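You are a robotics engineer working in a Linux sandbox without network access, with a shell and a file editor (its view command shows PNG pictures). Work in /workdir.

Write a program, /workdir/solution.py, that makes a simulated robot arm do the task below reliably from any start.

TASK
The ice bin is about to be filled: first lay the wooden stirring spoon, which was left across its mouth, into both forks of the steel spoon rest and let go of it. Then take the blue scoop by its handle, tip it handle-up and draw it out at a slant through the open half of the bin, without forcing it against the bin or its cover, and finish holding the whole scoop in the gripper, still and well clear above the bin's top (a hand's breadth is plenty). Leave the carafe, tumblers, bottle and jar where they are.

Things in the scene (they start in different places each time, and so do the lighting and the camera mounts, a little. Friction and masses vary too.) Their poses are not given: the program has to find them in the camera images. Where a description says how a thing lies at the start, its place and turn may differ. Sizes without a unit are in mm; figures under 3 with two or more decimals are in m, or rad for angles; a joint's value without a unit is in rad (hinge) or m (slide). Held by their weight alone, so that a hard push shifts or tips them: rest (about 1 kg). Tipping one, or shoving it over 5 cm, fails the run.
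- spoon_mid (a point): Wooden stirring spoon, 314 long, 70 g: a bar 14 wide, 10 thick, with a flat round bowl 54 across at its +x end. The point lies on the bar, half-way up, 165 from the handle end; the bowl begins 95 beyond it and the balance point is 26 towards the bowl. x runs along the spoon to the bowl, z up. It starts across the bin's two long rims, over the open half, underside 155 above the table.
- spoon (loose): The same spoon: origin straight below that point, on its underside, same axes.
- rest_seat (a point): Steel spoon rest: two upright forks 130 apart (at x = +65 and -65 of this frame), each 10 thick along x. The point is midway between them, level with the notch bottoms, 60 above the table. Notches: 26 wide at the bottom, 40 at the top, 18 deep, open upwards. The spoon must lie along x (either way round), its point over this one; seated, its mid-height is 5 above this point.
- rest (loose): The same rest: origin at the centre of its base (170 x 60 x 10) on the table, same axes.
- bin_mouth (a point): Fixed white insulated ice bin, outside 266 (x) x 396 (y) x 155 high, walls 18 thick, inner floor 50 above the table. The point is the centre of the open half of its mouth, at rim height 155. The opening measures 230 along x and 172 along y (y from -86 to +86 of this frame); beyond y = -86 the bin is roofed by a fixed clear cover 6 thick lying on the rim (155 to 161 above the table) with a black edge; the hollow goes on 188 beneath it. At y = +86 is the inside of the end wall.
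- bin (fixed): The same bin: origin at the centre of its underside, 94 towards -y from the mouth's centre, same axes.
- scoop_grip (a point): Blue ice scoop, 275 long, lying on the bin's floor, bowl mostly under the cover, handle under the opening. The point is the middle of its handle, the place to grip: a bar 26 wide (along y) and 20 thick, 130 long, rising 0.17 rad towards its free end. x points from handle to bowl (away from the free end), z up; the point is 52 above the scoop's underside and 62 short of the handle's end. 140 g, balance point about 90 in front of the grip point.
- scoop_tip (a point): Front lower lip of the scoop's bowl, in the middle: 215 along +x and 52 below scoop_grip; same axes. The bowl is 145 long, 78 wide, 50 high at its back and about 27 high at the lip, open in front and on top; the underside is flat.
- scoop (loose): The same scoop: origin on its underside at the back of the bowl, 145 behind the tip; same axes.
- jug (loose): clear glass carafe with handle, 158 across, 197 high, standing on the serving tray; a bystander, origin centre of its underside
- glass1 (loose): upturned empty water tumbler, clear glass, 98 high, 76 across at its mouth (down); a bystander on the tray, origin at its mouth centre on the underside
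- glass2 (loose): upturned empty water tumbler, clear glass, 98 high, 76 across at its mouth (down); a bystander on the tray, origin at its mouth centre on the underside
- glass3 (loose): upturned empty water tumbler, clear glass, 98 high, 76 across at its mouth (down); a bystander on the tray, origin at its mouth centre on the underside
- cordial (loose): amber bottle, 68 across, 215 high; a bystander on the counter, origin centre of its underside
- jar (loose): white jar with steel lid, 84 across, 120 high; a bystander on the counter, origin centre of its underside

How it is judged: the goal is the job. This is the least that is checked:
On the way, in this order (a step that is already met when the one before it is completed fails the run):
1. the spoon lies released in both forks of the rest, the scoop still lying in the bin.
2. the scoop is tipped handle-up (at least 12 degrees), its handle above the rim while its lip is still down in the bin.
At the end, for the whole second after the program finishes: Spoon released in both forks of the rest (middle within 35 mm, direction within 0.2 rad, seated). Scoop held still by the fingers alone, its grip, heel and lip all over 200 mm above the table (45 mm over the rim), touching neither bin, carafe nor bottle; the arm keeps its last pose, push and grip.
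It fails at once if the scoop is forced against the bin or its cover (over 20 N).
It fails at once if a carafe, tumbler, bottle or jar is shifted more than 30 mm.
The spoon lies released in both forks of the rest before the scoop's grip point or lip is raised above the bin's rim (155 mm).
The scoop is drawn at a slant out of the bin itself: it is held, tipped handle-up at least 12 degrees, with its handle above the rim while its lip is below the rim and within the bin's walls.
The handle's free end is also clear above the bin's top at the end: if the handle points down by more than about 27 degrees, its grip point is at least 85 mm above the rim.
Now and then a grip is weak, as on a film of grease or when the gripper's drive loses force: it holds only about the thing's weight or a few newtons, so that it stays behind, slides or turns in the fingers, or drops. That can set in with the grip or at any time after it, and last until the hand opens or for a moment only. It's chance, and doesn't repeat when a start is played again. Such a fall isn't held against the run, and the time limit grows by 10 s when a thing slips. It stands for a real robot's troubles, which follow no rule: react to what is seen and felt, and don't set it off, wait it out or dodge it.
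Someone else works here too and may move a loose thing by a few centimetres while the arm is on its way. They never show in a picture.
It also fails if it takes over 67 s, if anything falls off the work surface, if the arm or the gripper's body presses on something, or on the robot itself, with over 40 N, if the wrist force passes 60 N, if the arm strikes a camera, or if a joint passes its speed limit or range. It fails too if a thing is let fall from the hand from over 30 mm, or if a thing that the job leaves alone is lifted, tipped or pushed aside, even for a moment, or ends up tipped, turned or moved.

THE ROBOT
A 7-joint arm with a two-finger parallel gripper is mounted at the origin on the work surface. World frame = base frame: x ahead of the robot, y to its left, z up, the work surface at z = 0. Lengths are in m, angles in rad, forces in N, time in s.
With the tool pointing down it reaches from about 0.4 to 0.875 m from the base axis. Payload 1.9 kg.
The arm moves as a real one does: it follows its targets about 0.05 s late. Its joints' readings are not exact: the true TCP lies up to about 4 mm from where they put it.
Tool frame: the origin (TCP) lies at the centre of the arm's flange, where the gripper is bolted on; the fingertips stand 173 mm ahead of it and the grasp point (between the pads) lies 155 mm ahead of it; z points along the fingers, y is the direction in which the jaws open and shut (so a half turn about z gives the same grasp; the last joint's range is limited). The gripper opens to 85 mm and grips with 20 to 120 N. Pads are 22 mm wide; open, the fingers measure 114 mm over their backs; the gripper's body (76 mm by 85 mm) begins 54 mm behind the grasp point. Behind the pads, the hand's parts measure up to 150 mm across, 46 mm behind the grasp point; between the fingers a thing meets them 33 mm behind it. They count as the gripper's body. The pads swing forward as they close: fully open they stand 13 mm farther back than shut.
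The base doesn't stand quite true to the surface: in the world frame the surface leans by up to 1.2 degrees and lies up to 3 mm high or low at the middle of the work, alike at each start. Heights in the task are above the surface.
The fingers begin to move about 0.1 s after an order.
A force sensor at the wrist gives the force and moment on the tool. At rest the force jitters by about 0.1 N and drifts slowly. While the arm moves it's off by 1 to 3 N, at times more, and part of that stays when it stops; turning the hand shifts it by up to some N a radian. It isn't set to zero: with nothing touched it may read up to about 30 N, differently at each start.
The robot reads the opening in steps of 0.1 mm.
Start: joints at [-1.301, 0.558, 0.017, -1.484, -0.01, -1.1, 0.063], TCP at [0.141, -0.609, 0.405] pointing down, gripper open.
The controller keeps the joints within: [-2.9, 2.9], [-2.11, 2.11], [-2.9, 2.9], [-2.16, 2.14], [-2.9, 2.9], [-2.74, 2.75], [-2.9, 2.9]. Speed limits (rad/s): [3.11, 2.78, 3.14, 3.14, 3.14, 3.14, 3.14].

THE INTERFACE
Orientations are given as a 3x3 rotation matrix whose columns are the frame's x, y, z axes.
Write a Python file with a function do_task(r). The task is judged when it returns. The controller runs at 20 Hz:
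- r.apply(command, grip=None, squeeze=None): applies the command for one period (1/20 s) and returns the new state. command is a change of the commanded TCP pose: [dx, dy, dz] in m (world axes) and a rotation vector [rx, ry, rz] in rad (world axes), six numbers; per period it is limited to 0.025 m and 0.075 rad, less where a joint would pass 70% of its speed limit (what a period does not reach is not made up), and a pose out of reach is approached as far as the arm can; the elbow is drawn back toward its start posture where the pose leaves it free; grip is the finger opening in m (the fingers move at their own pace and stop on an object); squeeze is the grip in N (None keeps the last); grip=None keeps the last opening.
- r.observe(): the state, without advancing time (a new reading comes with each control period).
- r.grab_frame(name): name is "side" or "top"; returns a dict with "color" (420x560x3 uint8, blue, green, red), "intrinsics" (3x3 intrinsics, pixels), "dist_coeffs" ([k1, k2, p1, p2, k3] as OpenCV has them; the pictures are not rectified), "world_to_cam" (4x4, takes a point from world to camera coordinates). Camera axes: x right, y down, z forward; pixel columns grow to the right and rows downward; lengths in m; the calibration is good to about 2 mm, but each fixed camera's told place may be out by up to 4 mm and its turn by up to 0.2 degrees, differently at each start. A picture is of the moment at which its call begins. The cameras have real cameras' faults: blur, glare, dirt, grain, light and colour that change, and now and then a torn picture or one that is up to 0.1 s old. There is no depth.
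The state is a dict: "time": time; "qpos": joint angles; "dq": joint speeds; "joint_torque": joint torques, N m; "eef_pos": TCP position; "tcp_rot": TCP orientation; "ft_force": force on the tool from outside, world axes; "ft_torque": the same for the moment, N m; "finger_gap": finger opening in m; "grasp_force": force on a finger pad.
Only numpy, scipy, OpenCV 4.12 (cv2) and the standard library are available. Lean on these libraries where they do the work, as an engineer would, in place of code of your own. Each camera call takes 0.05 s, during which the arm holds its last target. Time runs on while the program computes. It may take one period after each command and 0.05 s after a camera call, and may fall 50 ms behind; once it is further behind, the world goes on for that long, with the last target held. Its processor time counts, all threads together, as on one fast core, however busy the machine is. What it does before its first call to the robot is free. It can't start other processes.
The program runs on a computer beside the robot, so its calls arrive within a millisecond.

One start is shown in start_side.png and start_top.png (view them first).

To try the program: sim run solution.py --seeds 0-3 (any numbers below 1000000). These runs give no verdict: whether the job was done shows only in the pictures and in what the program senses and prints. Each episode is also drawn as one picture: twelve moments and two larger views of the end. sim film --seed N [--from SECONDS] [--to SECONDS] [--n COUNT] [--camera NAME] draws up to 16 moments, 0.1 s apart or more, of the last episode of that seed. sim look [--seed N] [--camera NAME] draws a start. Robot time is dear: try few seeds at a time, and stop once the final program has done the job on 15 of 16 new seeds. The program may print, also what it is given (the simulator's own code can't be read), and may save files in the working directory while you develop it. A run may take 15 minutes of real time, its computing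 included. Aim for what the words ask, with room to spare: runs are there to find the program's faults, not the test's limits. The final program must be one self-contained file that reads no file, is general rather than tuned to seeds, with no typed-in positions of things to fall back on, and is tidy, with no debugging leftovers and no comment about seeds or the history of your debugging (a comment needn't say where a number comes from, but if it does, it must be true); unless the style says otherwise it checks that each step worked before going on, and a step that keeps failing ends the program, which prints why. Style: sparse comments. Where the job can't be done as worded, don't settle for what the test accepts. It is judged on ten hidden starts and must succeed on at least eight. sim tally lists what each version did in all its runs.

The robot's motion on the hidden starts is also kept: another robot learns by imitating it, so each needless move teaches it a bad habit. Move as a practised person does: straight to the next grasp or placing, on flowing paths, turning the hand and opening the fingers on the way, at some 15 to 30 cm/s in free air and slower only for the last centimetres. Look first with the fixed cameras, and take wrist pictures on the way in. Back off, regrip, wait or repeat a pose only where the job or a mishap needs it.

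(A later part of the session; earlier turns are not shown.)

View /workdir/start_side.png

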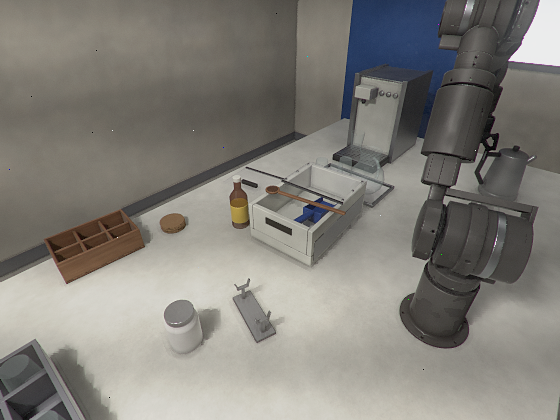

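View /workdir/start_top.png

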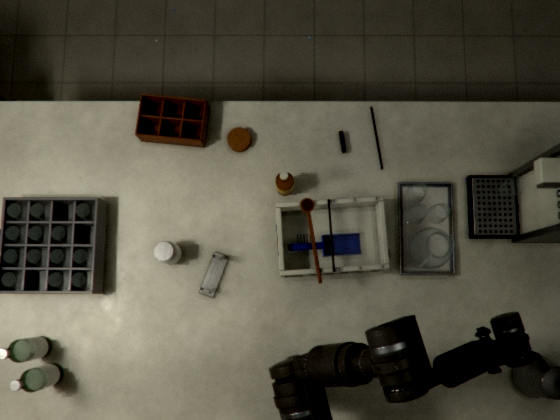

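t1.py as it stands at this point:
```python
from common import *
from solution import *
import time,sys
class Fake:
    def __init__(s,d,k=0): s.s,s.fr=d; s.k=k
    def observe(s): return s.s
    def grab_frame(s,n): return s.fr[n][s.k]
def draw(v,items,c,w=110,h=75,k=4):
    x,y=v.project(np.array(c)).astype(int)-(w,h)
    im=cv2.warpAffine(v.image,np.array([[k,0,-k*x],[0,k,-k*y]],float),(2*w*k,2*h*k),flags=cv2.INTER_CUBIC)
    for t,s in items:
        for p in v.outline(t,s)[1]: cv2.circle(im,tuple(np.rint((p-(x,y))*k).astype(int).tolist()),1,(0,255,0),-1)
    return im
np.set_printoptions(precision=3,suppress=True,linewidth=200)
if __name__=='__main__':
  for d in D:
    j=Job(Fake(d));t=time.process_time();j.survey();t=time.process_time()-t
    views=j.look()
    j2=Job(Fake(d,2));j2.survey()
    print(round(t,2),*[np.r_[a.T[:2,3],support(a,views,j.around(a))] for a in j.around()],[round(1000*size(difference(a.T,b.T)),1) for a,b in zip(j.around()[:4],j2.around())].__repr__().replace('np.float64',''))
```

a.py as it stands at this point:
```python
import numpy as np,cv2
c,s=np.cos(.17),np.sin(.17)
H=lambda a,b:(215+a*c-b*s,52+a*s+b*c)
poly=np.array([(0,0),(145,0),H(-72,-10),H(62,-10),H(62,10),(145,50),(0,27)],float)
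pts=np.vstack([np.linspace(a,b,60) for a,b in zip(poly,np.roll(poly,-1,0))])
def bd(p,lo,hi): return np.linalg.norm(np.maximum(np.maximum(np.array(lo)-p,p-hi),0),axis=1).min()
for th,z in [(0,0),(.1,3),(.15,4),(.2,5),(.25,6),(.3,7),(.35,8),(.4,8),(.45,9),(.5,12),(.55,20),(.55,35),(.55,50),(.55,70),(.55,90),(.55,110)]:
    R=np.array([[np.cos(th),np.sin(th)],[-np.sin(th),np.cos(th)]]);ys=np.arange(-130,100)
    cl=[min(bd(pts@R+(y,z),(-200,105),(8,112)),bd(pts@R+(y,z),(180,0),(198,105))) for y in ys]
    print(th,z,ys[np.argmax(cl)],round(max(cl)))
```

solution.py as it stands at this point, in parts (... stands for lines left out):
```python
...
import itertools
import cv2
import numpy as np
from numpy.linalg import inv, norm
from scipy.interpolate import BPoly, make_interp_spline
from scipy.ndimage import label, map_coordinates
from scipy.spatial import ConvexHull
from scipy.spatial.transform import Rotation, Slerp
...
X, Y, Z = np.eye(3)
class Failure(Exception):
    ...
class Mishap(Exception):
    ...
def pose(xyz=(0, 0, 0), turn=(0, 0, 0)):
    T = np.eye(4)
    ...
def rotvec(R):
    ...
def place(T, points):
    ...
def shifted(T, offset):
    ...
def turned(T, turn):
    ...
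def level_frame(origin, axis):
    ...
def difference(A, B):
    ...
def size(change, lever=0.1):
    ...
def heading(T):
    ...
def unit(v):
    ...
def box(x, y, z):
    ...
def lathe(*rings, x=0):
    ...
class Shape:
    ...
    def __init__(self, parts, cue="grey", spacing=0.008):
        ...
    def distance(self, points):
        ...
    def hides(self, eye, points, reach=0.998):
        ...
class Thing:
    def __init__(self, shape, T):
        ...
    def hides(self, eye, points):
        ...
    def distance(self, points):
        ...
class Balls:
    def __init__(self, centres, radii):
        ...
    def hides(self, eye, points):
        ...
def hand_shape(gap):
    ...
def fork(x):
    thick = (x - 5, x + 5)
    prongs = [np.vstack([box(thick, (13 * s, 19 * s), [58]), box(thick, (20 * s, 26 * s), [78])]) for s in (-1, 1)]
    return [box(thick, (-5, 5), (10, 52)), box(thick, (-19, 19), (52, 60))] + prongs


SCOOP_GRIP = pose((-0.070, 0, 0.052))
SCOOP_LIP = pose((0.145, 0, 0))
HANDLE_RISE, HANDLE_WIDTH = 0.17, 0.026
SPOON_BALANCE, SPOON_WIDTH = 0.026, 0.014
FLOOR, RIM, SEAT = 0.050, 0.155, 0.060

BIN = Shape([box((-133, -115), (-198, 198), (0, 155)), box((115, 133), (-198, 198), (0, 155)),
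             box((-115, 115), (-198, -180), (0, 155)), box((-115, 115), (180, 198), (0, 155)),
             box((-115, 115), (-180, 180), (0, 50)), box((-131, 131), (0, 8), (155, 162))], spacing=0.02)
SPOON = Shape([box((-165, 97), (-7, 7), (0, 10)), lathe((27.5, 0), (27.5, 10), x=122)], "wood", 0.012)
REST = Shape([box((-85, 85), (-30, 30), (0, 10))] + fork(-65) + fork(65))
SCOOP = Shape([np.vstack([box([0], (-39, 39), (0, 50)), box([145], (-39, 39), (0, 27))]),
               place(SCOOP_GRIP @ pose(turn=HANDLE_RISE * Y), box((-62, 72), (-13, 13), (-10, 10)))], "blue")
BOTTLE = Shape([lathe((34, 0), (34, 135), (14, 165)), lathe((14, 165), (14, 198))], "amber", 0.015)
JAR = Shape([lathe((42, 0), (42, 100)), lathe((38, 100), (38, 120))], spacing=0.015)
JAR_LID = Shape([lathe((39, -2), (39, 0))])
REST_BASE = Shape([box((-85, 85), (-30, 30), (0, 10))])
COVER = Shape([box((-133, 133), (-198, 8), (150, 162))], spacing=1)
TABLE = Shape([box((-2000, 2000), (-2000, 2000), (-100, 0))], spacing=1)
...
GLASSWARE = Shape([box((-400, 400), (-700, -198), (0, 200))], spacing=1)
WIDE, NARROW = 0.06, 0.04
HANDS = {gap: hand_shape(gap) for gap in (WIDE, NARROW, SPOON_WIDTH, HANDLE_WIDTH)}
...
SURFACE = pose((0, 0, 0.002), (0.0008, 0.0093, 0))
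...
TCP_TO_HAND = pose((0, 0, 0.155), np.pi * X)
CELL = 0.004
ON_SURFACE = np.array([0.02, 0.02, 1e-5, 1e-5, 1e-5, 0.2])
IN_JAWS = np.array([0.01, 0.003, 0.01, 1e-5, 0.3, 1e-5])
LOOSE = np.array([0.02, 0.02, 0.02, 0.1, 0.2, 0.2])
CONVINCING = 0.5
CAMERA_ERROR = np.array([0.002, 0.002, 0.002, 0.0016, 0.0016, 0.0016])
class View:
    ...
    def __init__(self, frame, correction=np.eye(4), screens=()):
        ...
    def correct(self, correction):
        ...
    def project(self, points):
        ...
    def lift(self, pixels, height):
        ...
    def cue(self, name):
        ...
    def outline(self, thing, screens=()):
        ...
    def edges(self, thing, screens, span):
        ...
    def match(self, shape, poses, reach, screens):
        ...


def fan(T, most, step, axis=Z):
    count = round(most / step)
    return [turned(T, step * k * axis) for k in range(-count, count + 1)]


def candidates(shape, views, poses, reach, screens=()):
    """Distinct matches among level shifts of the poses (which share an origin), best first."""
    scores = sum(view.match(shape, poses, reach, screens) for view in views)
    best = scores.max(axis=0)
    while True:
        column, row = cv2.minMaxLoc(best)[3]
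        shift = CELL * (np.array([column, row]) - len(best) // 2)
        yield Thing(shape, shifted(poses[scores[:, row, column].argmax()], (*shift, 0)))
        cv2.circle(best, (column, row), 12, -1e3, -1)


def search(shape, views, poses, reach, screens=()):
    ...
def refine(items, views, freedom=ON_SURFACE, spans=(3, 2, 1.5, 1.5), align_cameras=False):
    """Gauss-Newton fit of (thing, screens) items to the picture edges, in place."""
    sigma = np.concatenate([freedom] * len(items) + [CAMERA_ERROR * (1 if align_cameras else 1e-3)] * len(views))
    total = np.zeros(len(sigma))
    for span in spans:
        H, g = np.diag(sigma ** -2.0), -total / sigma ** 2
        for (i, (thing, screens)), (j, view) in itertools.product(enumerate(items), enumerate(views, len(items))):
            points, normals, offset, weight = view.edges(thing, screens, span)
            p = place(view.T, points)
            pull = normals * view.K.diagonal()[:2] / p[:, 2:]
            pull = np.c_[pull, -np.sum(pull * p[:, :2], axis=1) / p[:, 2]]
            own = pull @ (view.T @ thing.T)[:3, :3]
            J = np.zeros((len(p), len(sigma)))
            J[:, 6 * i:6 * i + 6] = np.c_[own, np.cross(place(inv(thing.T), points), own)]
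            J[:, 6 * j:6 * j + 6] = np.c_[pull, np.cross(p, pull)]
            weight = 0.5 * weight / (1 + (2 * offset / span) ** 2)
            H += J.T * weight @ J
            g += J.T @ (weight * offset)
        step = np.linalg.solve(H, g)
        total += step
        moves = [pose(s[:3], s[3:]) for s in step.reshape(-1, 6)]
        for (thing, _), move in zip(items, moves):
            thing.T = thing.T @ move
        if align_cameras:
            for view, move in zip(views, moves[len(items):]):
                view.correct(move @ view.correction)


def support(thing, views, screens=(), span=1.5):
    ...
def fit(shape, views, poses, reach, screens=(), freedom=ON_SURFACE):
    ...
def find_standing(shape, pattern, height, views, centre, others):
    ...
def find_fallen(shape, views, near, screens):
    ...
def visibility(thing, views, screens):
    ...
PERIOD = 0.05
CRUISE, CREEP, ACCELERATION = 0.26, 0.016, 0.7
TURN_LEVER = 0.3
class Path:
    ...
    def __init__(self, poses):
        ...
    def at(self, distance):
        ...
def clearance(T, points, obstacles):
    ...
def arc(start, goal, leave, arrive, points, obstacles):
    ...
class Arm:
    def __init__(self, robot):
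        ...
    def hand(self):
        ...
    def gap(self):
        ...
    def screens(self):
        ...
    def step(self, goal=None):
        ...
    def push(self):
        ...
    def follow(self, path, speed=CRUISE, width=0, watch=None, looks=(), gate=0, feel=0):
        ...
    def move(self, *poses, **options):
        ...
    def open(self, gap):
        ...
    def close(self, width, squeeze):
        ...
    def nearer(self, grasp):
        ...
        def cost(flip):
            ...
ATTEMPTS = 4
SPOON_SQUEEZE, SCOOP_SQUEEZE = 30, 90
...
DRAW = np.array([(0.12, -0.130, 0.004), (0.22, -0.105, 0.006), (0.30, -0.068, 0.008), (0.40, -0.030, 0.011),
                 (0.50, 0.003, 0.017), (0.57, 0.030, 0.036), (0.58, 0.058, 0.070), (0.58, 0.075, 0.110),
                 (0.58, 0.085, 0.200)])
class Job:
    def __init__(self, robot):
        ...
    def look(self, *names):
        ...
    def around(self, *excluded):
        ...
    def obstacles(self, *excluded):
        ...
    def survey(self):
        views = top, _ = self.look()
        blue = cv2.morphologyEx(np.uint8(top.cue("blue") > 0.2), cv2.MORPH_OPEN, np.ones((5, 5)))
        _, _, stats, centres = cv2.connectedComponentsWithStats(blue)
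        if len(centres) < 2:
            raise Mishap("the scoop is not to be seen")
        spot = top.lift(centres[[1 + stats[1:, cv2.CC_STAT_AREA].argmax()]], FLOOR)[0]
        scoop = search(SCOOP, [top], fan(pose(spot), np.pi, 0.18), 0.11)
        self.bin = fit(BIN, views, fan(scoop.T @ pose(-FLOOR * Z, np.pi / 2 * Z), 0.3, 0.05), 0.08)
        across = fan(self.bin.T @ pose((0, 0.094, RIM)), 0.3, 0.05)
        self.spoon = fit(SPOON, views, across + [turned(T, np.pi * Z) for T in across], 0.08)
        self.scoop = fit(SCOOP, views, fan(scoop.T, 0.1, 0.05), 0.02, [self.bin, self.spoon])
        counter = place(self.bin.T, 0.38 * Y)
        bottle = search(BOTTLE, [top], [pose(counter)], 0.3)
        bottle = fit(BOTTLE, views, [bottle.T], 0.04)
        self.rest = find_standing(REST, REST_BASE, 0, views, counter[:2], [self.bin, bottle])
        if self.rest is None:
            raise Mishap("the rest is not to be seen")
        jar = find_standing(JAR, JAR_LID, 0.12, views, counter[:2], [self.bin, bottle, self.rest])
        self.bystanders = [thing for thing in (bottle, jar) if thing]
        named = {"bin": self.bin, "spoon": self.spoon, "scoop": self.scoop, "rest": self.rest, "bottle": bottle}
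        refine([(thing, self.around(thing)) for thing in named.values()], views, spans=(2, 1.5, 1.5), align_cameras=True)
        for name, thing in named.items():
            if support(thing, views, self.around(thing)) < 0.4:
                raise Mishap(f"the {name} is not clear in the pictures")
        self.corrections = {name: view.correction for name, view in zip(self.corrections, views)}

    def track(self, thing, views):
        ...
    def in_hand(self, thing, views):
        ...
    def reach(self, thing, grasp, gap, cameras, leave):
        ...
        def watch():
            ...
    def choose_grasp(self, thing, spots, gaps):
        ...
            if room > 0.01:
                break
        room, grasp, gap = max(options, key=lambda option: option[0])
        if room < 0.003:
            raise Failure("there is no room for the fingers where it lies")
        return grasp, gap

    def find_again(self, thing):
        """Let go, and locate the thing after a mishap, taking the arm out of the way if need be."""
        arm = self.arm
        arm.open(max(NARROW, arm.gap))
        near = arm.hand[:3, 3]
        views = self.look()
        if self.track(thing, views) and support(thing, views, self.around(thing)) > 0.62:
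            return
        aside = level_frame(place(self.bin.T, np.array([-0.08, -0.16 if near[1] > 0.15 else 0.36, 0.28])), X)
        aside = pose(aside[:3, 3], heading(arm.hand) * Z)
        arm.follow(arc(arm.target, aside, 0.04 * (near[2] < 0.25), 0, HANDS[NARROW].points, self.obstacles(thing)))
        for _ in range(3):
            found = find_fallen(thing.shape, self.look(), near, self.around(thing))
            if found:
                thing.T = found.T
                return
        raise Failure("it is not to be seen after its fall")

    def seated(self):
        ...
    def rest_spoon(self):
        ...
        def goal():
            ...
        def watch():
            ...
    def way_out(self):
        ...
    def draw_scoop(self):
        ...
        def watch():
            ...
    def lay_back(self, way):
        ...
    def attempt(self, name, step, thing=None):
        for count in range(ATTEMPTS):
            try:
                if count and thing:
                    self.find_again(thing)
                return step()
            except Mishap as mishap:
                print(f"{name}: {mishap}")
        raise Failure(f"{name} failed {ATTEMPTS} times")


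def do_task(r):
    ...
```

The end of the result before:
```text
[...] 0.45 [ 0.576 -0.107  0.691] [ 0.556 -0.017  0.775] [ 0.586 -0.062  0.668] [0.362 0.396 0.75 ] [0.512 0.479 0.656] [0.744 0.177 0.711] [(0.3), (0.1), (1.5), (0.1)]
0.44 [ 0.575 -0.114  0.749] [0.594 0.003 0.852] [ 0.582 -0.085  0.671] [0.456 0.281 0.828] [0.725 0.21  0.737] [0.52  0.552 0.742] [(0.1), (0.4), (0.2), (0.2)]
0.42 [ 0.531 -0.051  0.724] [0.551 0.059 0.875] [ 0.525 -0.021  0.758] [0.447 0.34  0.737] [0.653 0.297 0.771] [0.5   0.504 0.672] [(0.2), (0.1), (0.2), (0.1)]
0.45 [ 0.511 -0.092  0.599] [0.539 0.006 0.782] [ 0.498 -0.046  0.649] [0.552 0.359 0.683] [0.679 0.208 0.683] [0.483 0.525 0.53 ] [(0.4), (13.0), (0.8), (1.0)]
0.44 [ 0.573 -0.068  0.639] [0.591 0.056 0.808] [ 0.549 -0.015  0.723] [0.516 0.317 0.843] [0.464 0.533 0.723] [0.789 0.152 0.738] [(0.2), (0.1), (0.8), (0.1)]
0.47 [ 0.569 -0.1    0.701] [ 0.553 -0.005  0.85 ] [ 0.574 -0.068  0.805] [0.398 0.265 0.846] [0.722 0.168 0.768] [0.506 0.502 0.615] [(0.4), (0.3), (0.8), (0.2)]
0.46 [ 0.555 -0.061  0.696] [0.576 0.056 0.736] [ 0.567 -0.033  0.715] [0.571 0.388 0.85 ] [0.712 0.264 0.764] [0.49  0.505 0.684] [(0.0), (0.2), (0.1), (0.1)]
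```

```bash
cd /workdir; cat > a.py <<'E'
from t1 import *
def rect(v,T,z,w,h,k=2000,img=None):
    P=T@np.array([[1/k,0,-w/2],[0,1/k,-h/2],[0,0,z],[0,0,1]])
    return cv2.warpPerspective(v.image if img is None else img,v.K@v.T[:3]@P,(int(w*k),int(h*k)),flags=cv2.INTER_CUBIC|cv2.WARP_INVERSE_MAP).astype(float)
A=[]
for d in D:
    j=Job(Fake(d));j.survey();vs=j.look()
    A.append(np.hstack([np.vstack([rect(v,j.bin.T,.158,.4,.44),rect(v,j.spoon.T,.008,.4,.1),rect(v,j.spoon.T,.008,.4,.1,img=np.dstack([v.cue('wood')*400]*3)),rect(v,j.scoop.T,.05,.4,.14)]) for v in vs]))
im=np.clip(np.mean(A,0)*1.3,0,255).astype(np.uint8)
for ox in (400,1200):
    for y in (-198,-180,0,8,180,198):
        for x in (-133,-115,-60,60,115,133): cv2.circle(im,(ox+2*x,440+2*y),2,(0,255,0),-1)
    for oy in (980,1180):
      for x,y in [(-165,7),(-165,-7),(95,0),(149,0),(122,27),(122,-27),(0,7),(0,-7)]: cv2.circle(im,(ox+2*x,oy+2*y),2,(0,255,0),-1)
    for x,y in [(-130,13),(-130,-13),(0,39),(0,-39),(145,39),(145,-39)]: cv2.circle(im,(ox+2*x,1420+2*y),2,(0,255,0),-1)
cv2.imwrite('pics/t.png',im)
o=[]
for k in (0,2):
    j=Job(Fake(D[12],k));j.survey();o+=[draw(v,[(a,j.around(a)) for a in j.around()],(.55,0,.1),w=80,h=60,k=6) for v in j.look()]
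cv2.imwrite('pics/s.png',tile(o,2))
E
OMP_NUM_THREADS=1 python3 a.py
```

View /workdir/pics/t.png

View /workdir/pics/s.png

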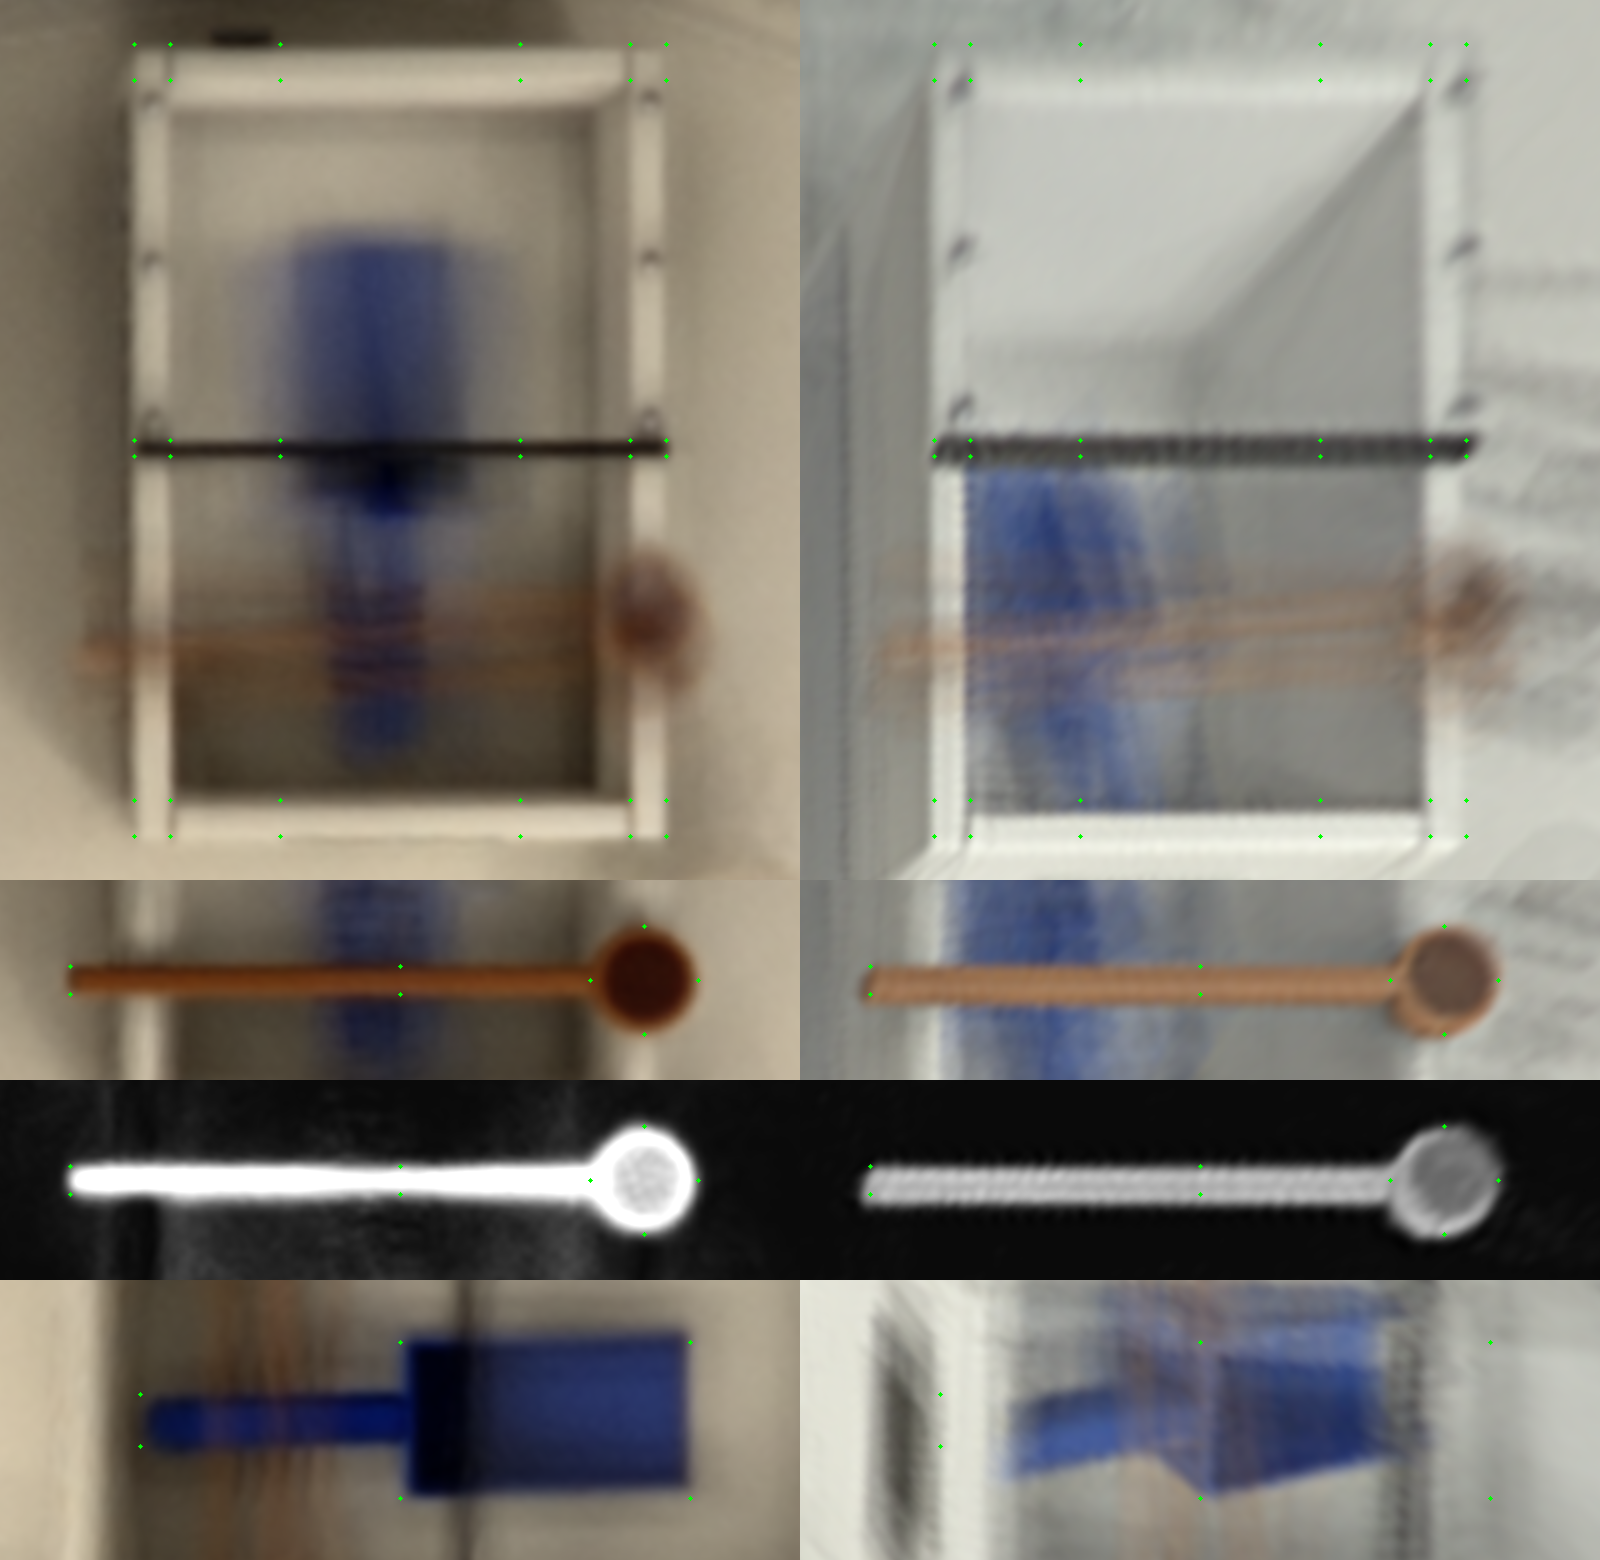

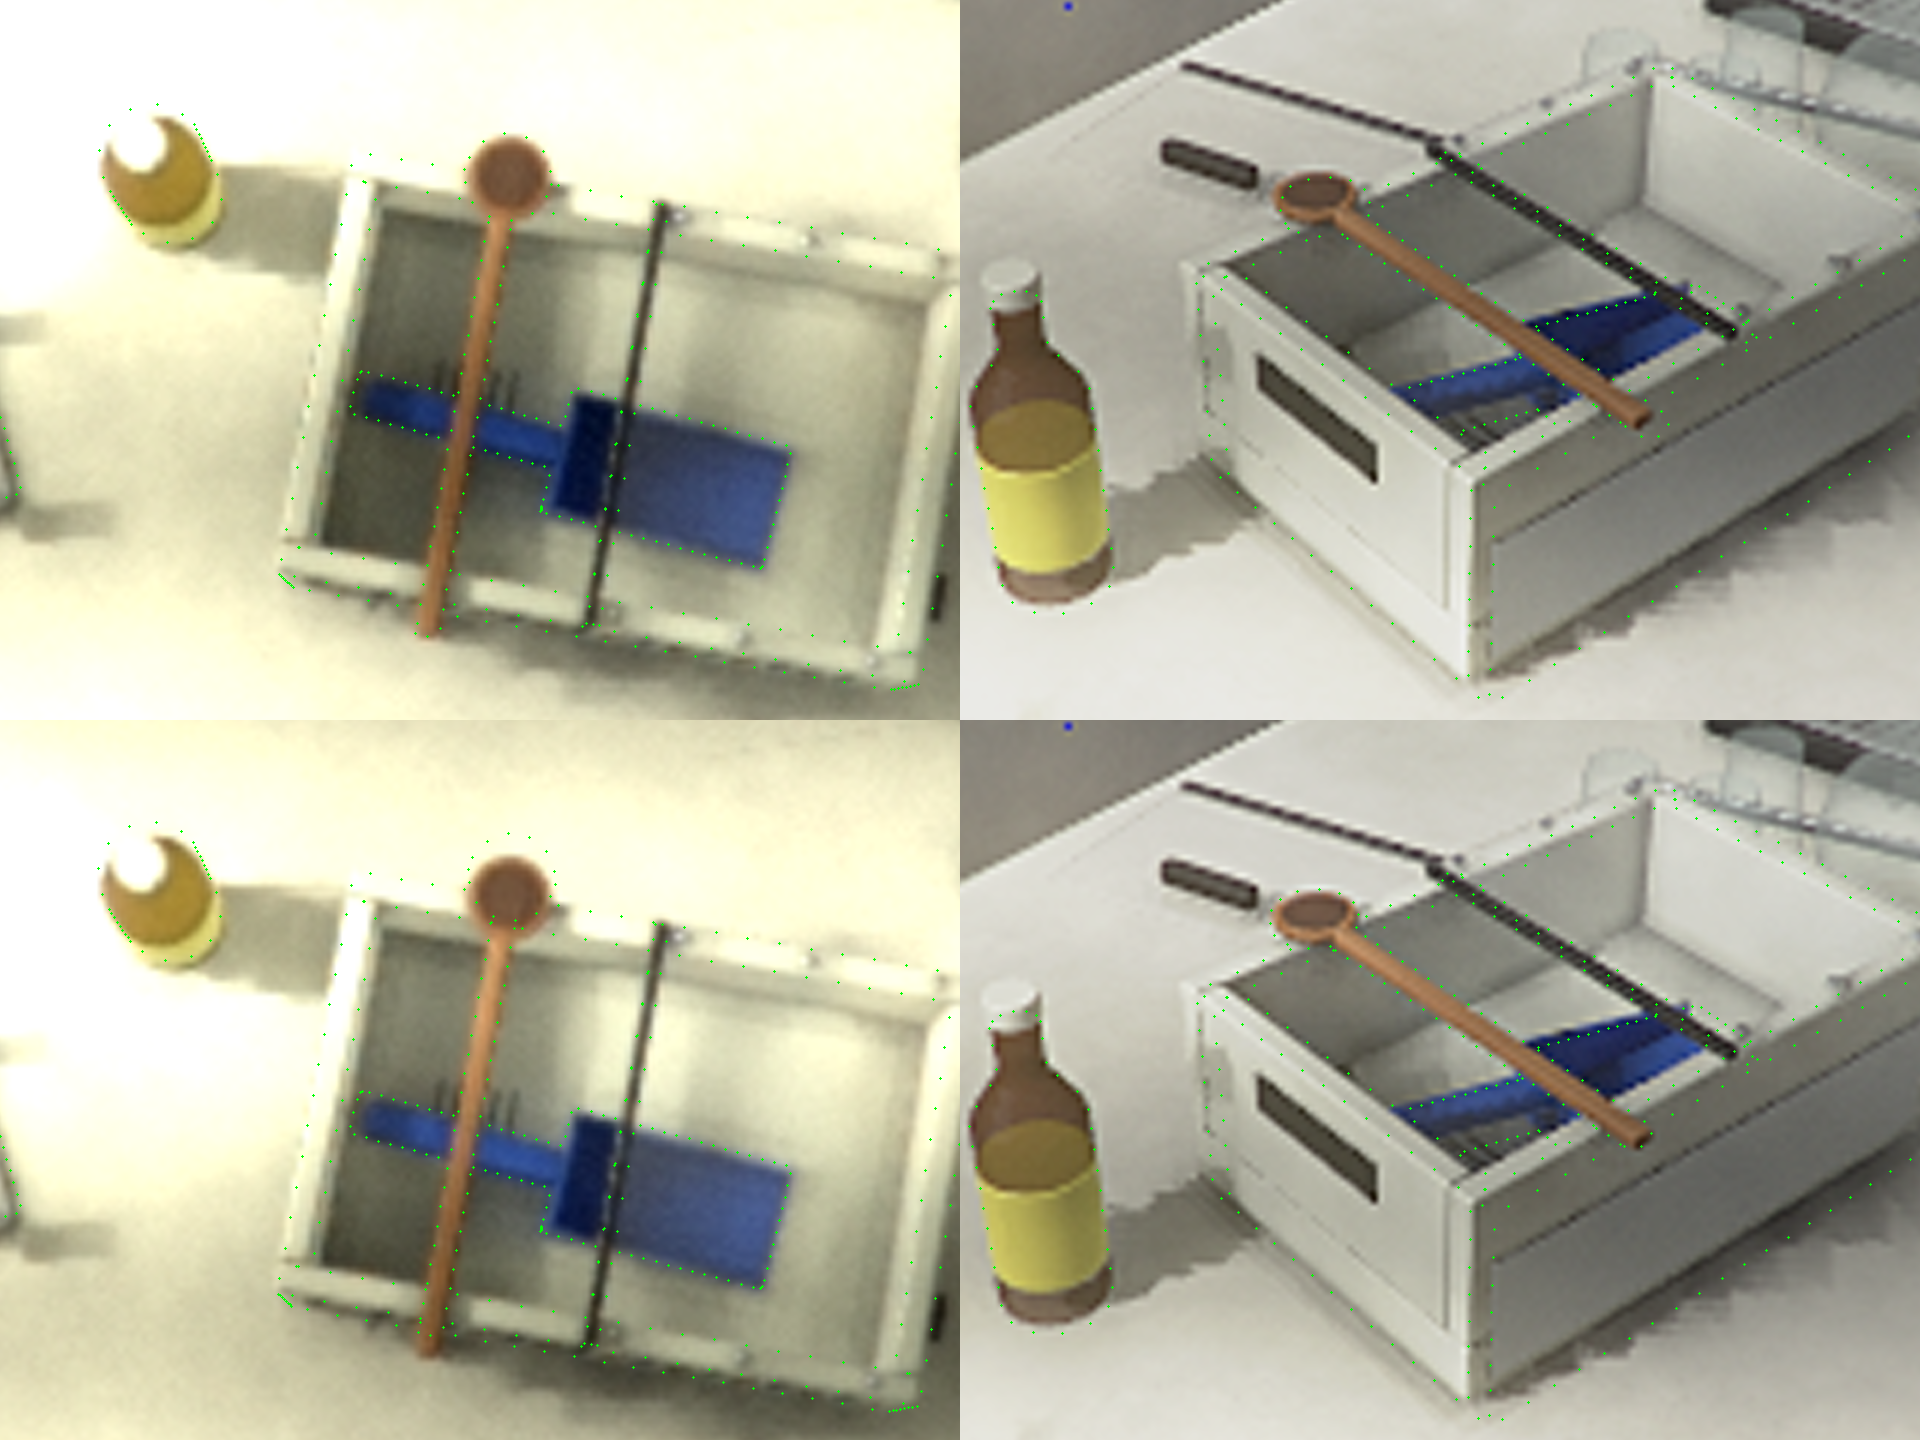

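```bash
cd /workdir; cat > ed.py <<'E'
def edit(*pairs):
    s=open('/workdir/solution.py').read()
    for a,b in zip(pairs[::2],pairs[1::2]):
        if isinstance(a,tuple):
            i=s.index(a[0]);j=s.index(a[1],i);s=s[:i]+b+s[j:]
        else:
            assert s.count(a)==1,(s.count(a),a); s=s.replace(a,b)
    open('/workdir/solution.py','w').write(s)
E
python3 - <<'E'
from ed import edit
edit("box((-131, 131), (0, 8), (155, 162))","box((-133, 133), (-1, 7), (155, 163))",
"views = top, _ = self.look()","views = top, side = self.look()",
("        self.bin = fit(BIN","        counter ="),'''        self.bin = fit(BIN, [top], fan(scoop.T @ pose(-FLOOR * Z, np.pi / 2 * Z), 0.3, 0.04), 0.08)
        across = fan(self.bin.T @ pose((0, 0.094, RIM)), 0.3, 0.04)
        self.spoon = fit(SPOON, [top], across + [turned(T, np.pi * Z) for T in across], 0.08)
        self.scoop = fit(SCOOP, [top], fan(scoop.T, 0.1, 0.05), 0.02, [self.bin, self.spoon])
        items = [(self.bin, [self.spoon]), (self.spoon, []), (self.scoop, [self.bin, self.spoon])]
        scores = sum(side.match(thing.shape, [thing.T], 0.028, screens)[0] for thing, screens in items)
        side.correct(side.T @ pose(grid_shift(cv2.minMaxLoc(scores)[3], scores)) @ inv(side.told))
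        refine(items, views, spans=(3, 2), align_cameras=True)
        for thing, screens in items:
            thing.T = search(thing.shape, views, [thing.T], 0.024, screens).T
''',
'''        shift = CELL * (np.array([column, row]) - len(best) // 2)
        yield Thing(shape, shifted(poses[scores[:, row, column].argmax()], (*shift, 0)))
''','''        yield Thing(shape, shifted(poses[scores[:, row, column].argmax()], grid_shift((column, row), best)))
''',
"def candidates(",'''def grid_shift(cell, scores):
    return np.r_[CELL * (np.array(cell) - len(scores) // 2), 0]


def candidates(''',
"    total = np.zeros(len(sigma))\n","""    total = np.zeros(len(sigma))
    if align_cameras:
        total[6 * len(items):] = np.concatenate([difference(view.correction, pose()) for view in views])
""")
E
cat >> t1.py <<'E'
    r=inv(j.bin.T);print('      ',(r@j.spoon.T)[:2,3],(r@j.scoop.T)[:2,3],[v.project(j.bin.T[:3,3])-View(d[1][n][0]).project(j.bin.T[:3,3]) for v,n in zip(views,('top','side'))])
E
OMP_NUM_THREADS=1 python3 t1.py
cat > devtail.py <<'E'

import pickle as _p, time as _t, traceback as _tb
_real=do_task
INJECT=None
class _R:
    def __init__(s,r): s.r=r; s.log=[]; s.fr=[]; s.ev=[]; s.t_close=[]; s.g=None
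    def observe(s): return s.r.observe()
    def apply(s,c,grip=None,squeeze=None):
        if grip==0 and s.g!=0: s.t_close.append(s.now())
        s.g=grip
        if INJECT: grip,squeeze=INJECT(s,grip,squeeze)
        st=s.r.apply(c,grip=grip,squeeze=squeeze); s.log.append((np.array(c),grip,st)); return st
    def now(s): return s.r.observe()['time']
    def grab_frame(s,n):
        st=s.r.observe(); f=s.r.grab_frame(n); s.fr.append((n,st,f)); return f
_orig={k:getattr(Job,k) for k in ('track','in_hand','survey','find_again','seated')}
_close,_open=Arm.close,Arm.open
def do_task(r):
    np.set_printoptions(precision=3,suppress=True,linewidth=200)
    R=_R(r); nm=lambda t:{id(SPOON):'spoon',id(SCOOP):'scoop',id(REST):'rest'}.get(id(t.shape),'other'); line=[]
    def snap(j,what): R.ev.append((what,R.now(),len(R.fr),[a.T.copy() for a in j.around()],dict(j.corrections),j.held))
    def track(j,thing,views,*a):
        snap(j,'track '+nm(thing));T=thing.T;t=_t.process_time();ok=_orig['track'](j,thing,views,*a);d=size(difference(thing.T,T))
        line.append('%s@%.1f/%d%s%s'%(nm(thing),R.now(),1000*norm(j.arm.hand[:3,3]-T[:3,3]),'' if ok else ' UNSEEN',' MOVED %.0f'%(d*1000) if d>1e-4 else ''));return ok
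    def in_hand(j,thing,views):
        snap(j,'hand '+nm(thing));h=_orig['in_hand'](j,thing,views)
        if h is None: line.append('INHAND@%.1f unseen'%R.now())
        elif h is not j.held: line.append('INHAND@%.1f %s'%(R.now(),difference(h,j.held)[[0,2,4]]))
        return h
    def find_again(j,thing):
        snap(j,'find '+nm(thing));t=R.now();_orig['find_again'](j,thing);print('refound %.1f-%.1f'%(t,R.now()),(inv(j.bin.T)@thing.T)[:3,3],Rotation.from_matrix((inv(j.bin.T)@thing.T)[:3,:3]).as_euler('ZYX'));snap(j,'found '+nm(thing))
    def seated(j):
        ok=_orig['seated'](j);T=inv(j.rest.T)@j.spoon.T;snap(j,'seated')
        if norm(T[:2,3])<.1: line.append('SEAT %s hand %s'%(1000*T[:3,3].round(4),1000*(inv(j.rest.T)@j.arm.hand@inv(j.held))[:3,3].round(4)))
        return ok
    def close(a,*k): _close(a,*k); line.append('CLOSE@%.1f %.1f F%s\n'%(R.now(),a.gap*1000,(a.loads[-1]-a.loads[0]).round(0)))
    Job.track,Job.in_hand,Job.find_again,Job.seated,Arm.close=track,in_hand,find_again,seated,close
    try: _real(R)
    except Exception: print(_tb.format_exc())
    print(' '.join(line))
    name='/workdir/data/r_%d.pkl'%_t.time_ns();_p.dump((R.log,R.fr,R.ev),open(name,'wb'));print(name[9:])
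E
cat solution.py devtail.py > dev.py; sim run dev.py --seeds 1-2
```

```text
0.4 [ 0.555 -0.111  0.733] [0.58  0.002 0.862] [ 0.586 -0.075  0.692] [0.459 0.363 0.769] [0.662 0.275 0.709] [0.52  0.557 0.713] [(0.1), (0.1), (0.2), (0.2)]
       [0.003 0.116] [0.023 0.041] [array([-1.395, -0.602]), array([0.421, 1.076])]
0.4 [ 0.545 -0.05   0.744] [0.533 0.014 0.826] [ 0.526 -0.022  0.828] [0.547 0.262 0.86 ] [0.54  0.444 0.709] [0.73  0.166 0.83 ] [(0.1), (0.2), (0.3), (0.1)]
       [0.    0.065] [-0.013  0.031] [array([-1.829,  0.376]), array([ 0.421, -0.405])]
0.4 [ 0.535 -0.104  0.742] [ 0.549 -0.004  0.81 ] [ 0.549 -0.066  0.587] [0.397 0.212 0.835] [0.672 0.178 0.708] [0.479 0.537 0.695] [(0.1), (0.6), (0.6), (0.9)]
       [-0.002  0.101] [0.008 0.039] [array([ 0.52 , -0.106]), array([-0.069,  0.242])]
0.39 [ 0.573 -0.125  0.764] [ 0.584 -0.046  0.876] [ 0.572 -0.098  0.658] [0.541 0.326 0.822] [0.776 0.12  0.755] [0.541 0.485 0.717] [(0.3), (0.4), (0.5), (0.3)]
       [0.008 0.08 ] [-0.001  0.028] [array([-0.001,  0.172]), array([-0.054, -0.2  ])]
0.4 [ 0.568 -0.065  0.674] [0.571 0.054 0.851] [ 0.54  -0.032  0.736] [0.412 0.321 0.85 ] [0.543 0.423 0.704] [0.804 0.217 0.758] [(0.2), (0.5), (0.3), (0.1)]
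       [-0.007  0.119] [-0.031  0.031] [array([-0.268,  0.54 ]), array([-0.051, -0.083])]
0.39 [ 0.573 -0.089  0.748] [0.597 0.003 0.784] [ 0.587 -0.058  0.603] [0.484 0.293 0.804] [0.757 0.19  0.751] [0.523 0.534 0.674] [(0.2), (0.4), (0.4), (0.3)]
       [0.008 0.095] [0.008 0.033] [array([0.393, 0.503]), array([-0.27 ,  0.378])]
0.39 [ 0.548 -0.106  0.652] [ 0.558 -0.035  0.86 ] [ 0.586 -0.074  0.75 ] [0.471 0.303 0.82 ] [0.58  0.414 0.758] [0.799 0.214 0.731] [(0.3), (0.2), (0.2), (0.1)]
       [0.006 0.071] [0.036 0.033] [array([-0.133,  0.811]), array([-0.152,  0.095])]
0.39 [ 0.533 -0.054  0.705] [0.517 0.035 0.778] [ 0.554 -0.019  0.657] [0.468 0.296 0.837] [0.471 0.48  0.753] [0.768 0.182 0.808] [(0.4), (0.2), (0.7), (0.2)]
       [-0.005  0.09 ] [0.025 0.032] [array([-0.568, -0.092]), array([ 0.388, -0.137])]
0.39 [ 0.556 -0.06   0.742] [0.572 0.028 0.848] [ 0.547 -0.02   0.673] [0.41  0.283 0.869] [0.729 0.192 0.787] [0.525 0.488 0.683] [(0.4), (0.7), (0.6), (0.2)]
       [0.007 0.09 ] [-0.013  0.039] [array([-0.227,  0.562]), array([-0.251,  0.277])]
0.38 [ 0.575 -0.103  0.727] [ 0.556 -0.016  0.843] [ 0.586 -0.061  0.7  ] [0.364 0.394 0.762] [0.509 0.48  0.714] [0.742 0.178 0.78 ] [(0.3), (0.6), (4.1), (0.5)]
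       [-0.009  0.089] [0.015 0.04 ] [array([ 0.502, -0.48 ]), array([-0.   ,  1.213])]
0.38 [ 0.575 -0.111  0.743] [0.593 0.005 0.862] [ 0.581 -0.083  0.673] [0.459 0.276 0.805] [0.723 0.211 0.758] [0.521 0.551 0.764] [(0.3), (0.2), (0.3), (0.3)]
       [0.001 0.117] [0.002 0.028] [array([ 0.407, -0.011]), array([-0.098,  0.516])]
0.38 [ 0.532 -0.052  0.728] [0.552 0.058 0.877] [ 0.525 -0.023  0.753] [0.447 0.34  0.759] [0.654 0.296 0.782] [0.501 0.504 0.661] [(0.5), (0.2), (0.3), (0.5)]
       [0.006 0.112] [-0.01   0.028] [array([-0.487,  0.297]), array([-0.007, -0.045])]
0.38 [ 0.52  -0.091  0.669] [0.547 0.003 0.855] [ 0.504 -0.048  0.704] [0.549 0.36  0.699] [0.682 0.203 0.749] [0.484 0.524 0.662] [(0.5), (0.4), (0.5), (0.5)]
       [0.008 0.098] [-0.024  0.04 ] [array([-0.569,  1.854]), array([-0.612, -0.439])]
0.38 [ 0.573 -0.062  0.727] [0.592 0.055 0.859] [ 0.548 -0.018  0.682] [0.517 0.318 0.772] [0.465 0.534 0.741] [0.792 0.15  0.747] [(1.6), (1.0), (2.7), (0.4)]
       [0.008 0.118] [-0.029  0.042] [array([-0.643, -0.46 ]), array([0.423, 0.564])]
0.39 [ 0.57  -0.1    0.726] [ 0.554 -0.006  0.864] [ 0.575 -0.068  0.804] [0.398 0.265 0.846] [0.723 0.167 0.767] [0.508 0.501 0.628] [(0.2), (0.7), (0.4), (0.0)]
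       [-0.002  0.096] [0.01  0.031] [array([-0.707,  0.921]), array([-0.177, -0.22 ])]
0.37 [ 0.556 -0.06   0.702] [0.576 0.056 0.737] [ 0.567 -0.033  0.713] [0.571 0.388 0.85 ] [0.712 0.264 0.741] [0.49  0.504 0.689] [(0.2), (0.3), (0.2), (0.1)]
       [-0.001  0.118] [0.006 0.028] [array([ 0.102, -0.128]), array([0.045, 0.098])]
seed 1: stopped at 8.88 s: the force at the wrist passed 60 N (8.88 s, 0.49 s of it while the program computed)
  peaks (forces smoothed over 0.04 s; joint_speed as a share of its limit): {'wrist_N': 62.0, 'joint_speed': 0.28}
  printed:
    resting the spoon: the spoon does not lie in both forks
    refound 6.8-7.0 [0.015 0.321 0.067] [-0.256 -0.098  0.002]
seed 2: ran (15.65 s, 0.5 s of it while the program computed)
  peaks (forces smoothed over 0.04 s; joint_speed as a share of its limit): {'wrist_N': 59.53, 'joint_speed': 0.33}; upsets: ['rest was moved 19 mm at 5.8 s']
  printed:
    resting the spoon: the spoon does not lie in both forks
    refound 7.0-7.2 [-0.213  0.278  0.066] [ 0.279 -0.115  0.004]
    resting the spoon: the spoon does not lie in both forks
    refound 9.4-9.6 [-0.224  0.274  0.064] [ 0.273 -0.114  0.008]
    resting the spoon: the spoon does not lie in both forks
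    refound 11.9-12.1 [-0.22   0.275  0.064] [ 0.28  -0.12   0.013]
    resting the spoon: the spoon does not lie in both forks
    stopped: resting the spoon failed 4 times
    spoon@3.2/141 spoon@3.5/94 spoon@3.8/59 CLOSE@4.7 13.3 F[ 0. -0. -0.]
     INHAND@5.9 [-0.005  0.003 -0.001] rest@5.9/203 MOVED 14 rest@6.0/178 MOVED 6 INHAND@6.2 [-0.004 -0.002  0.02 ] rest@6.2/147 rest@6.3/113 INHAND@6.5 [-0.005  0.003  0.005] rest@6.5/89 SEAT [-42.8   4.   65.9] hand [-43.2   1.6  68.5] spoon@7.2/28 SEAT [-42.8   4.   65.9] hand [-42.7   2.2  68.8] spoon@7.3/29 spoon@7.7/66 CLOSE@8.4 13.5 F[ 1. -0.  3.]
     INHAND@8.6 [ 0.     0.006 -0.005] rest@8.6/80 INHAND@8.8 [0.    0.004 0.   ] rest@8.8/100 SEAT [-54.4   2.9  64.5] hand [-53.   -0.5  65.6] spoon@9.6/30 SEAT [-54.4   2.9  64.5] hand [-52.7  -0.2  66.9] spoon@9.8/31 spoon@10.1/62 CLOSE@10.8 13.3 F[ 0. -0.  2.]
     INHAND@11.3 [-0.002  0.004  0.02 ] rest@11.3/100 SEAT [-51.    2.5  64.4] hand [-52.3  -0.8  65.1] spoon@12.1/27 SEAT [-51.    2.5  64.4] hand [-52.1  -0.5  66.4] spoon@12.2/29 spoon@12.5/60 CLOSE@13.3 13.3 F[-0. -1.  1.]
     INHAND@13.4 [-0.002  0.004  0.021] rest@13.4/81 INHAND@13.8 [-0.002  0.003  0.018] rest@13.8/99 SEAT [-50.5   3.2  64.7] hand [-52.1  -0.3  65.4]
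    data/r_1799214522185583131.pkl
seed 1 drawn, picture: /workdir/pics/film_19_1.png
seed 2 drawn, picture: /workdir/pics/film_19_2.png
2 run
```

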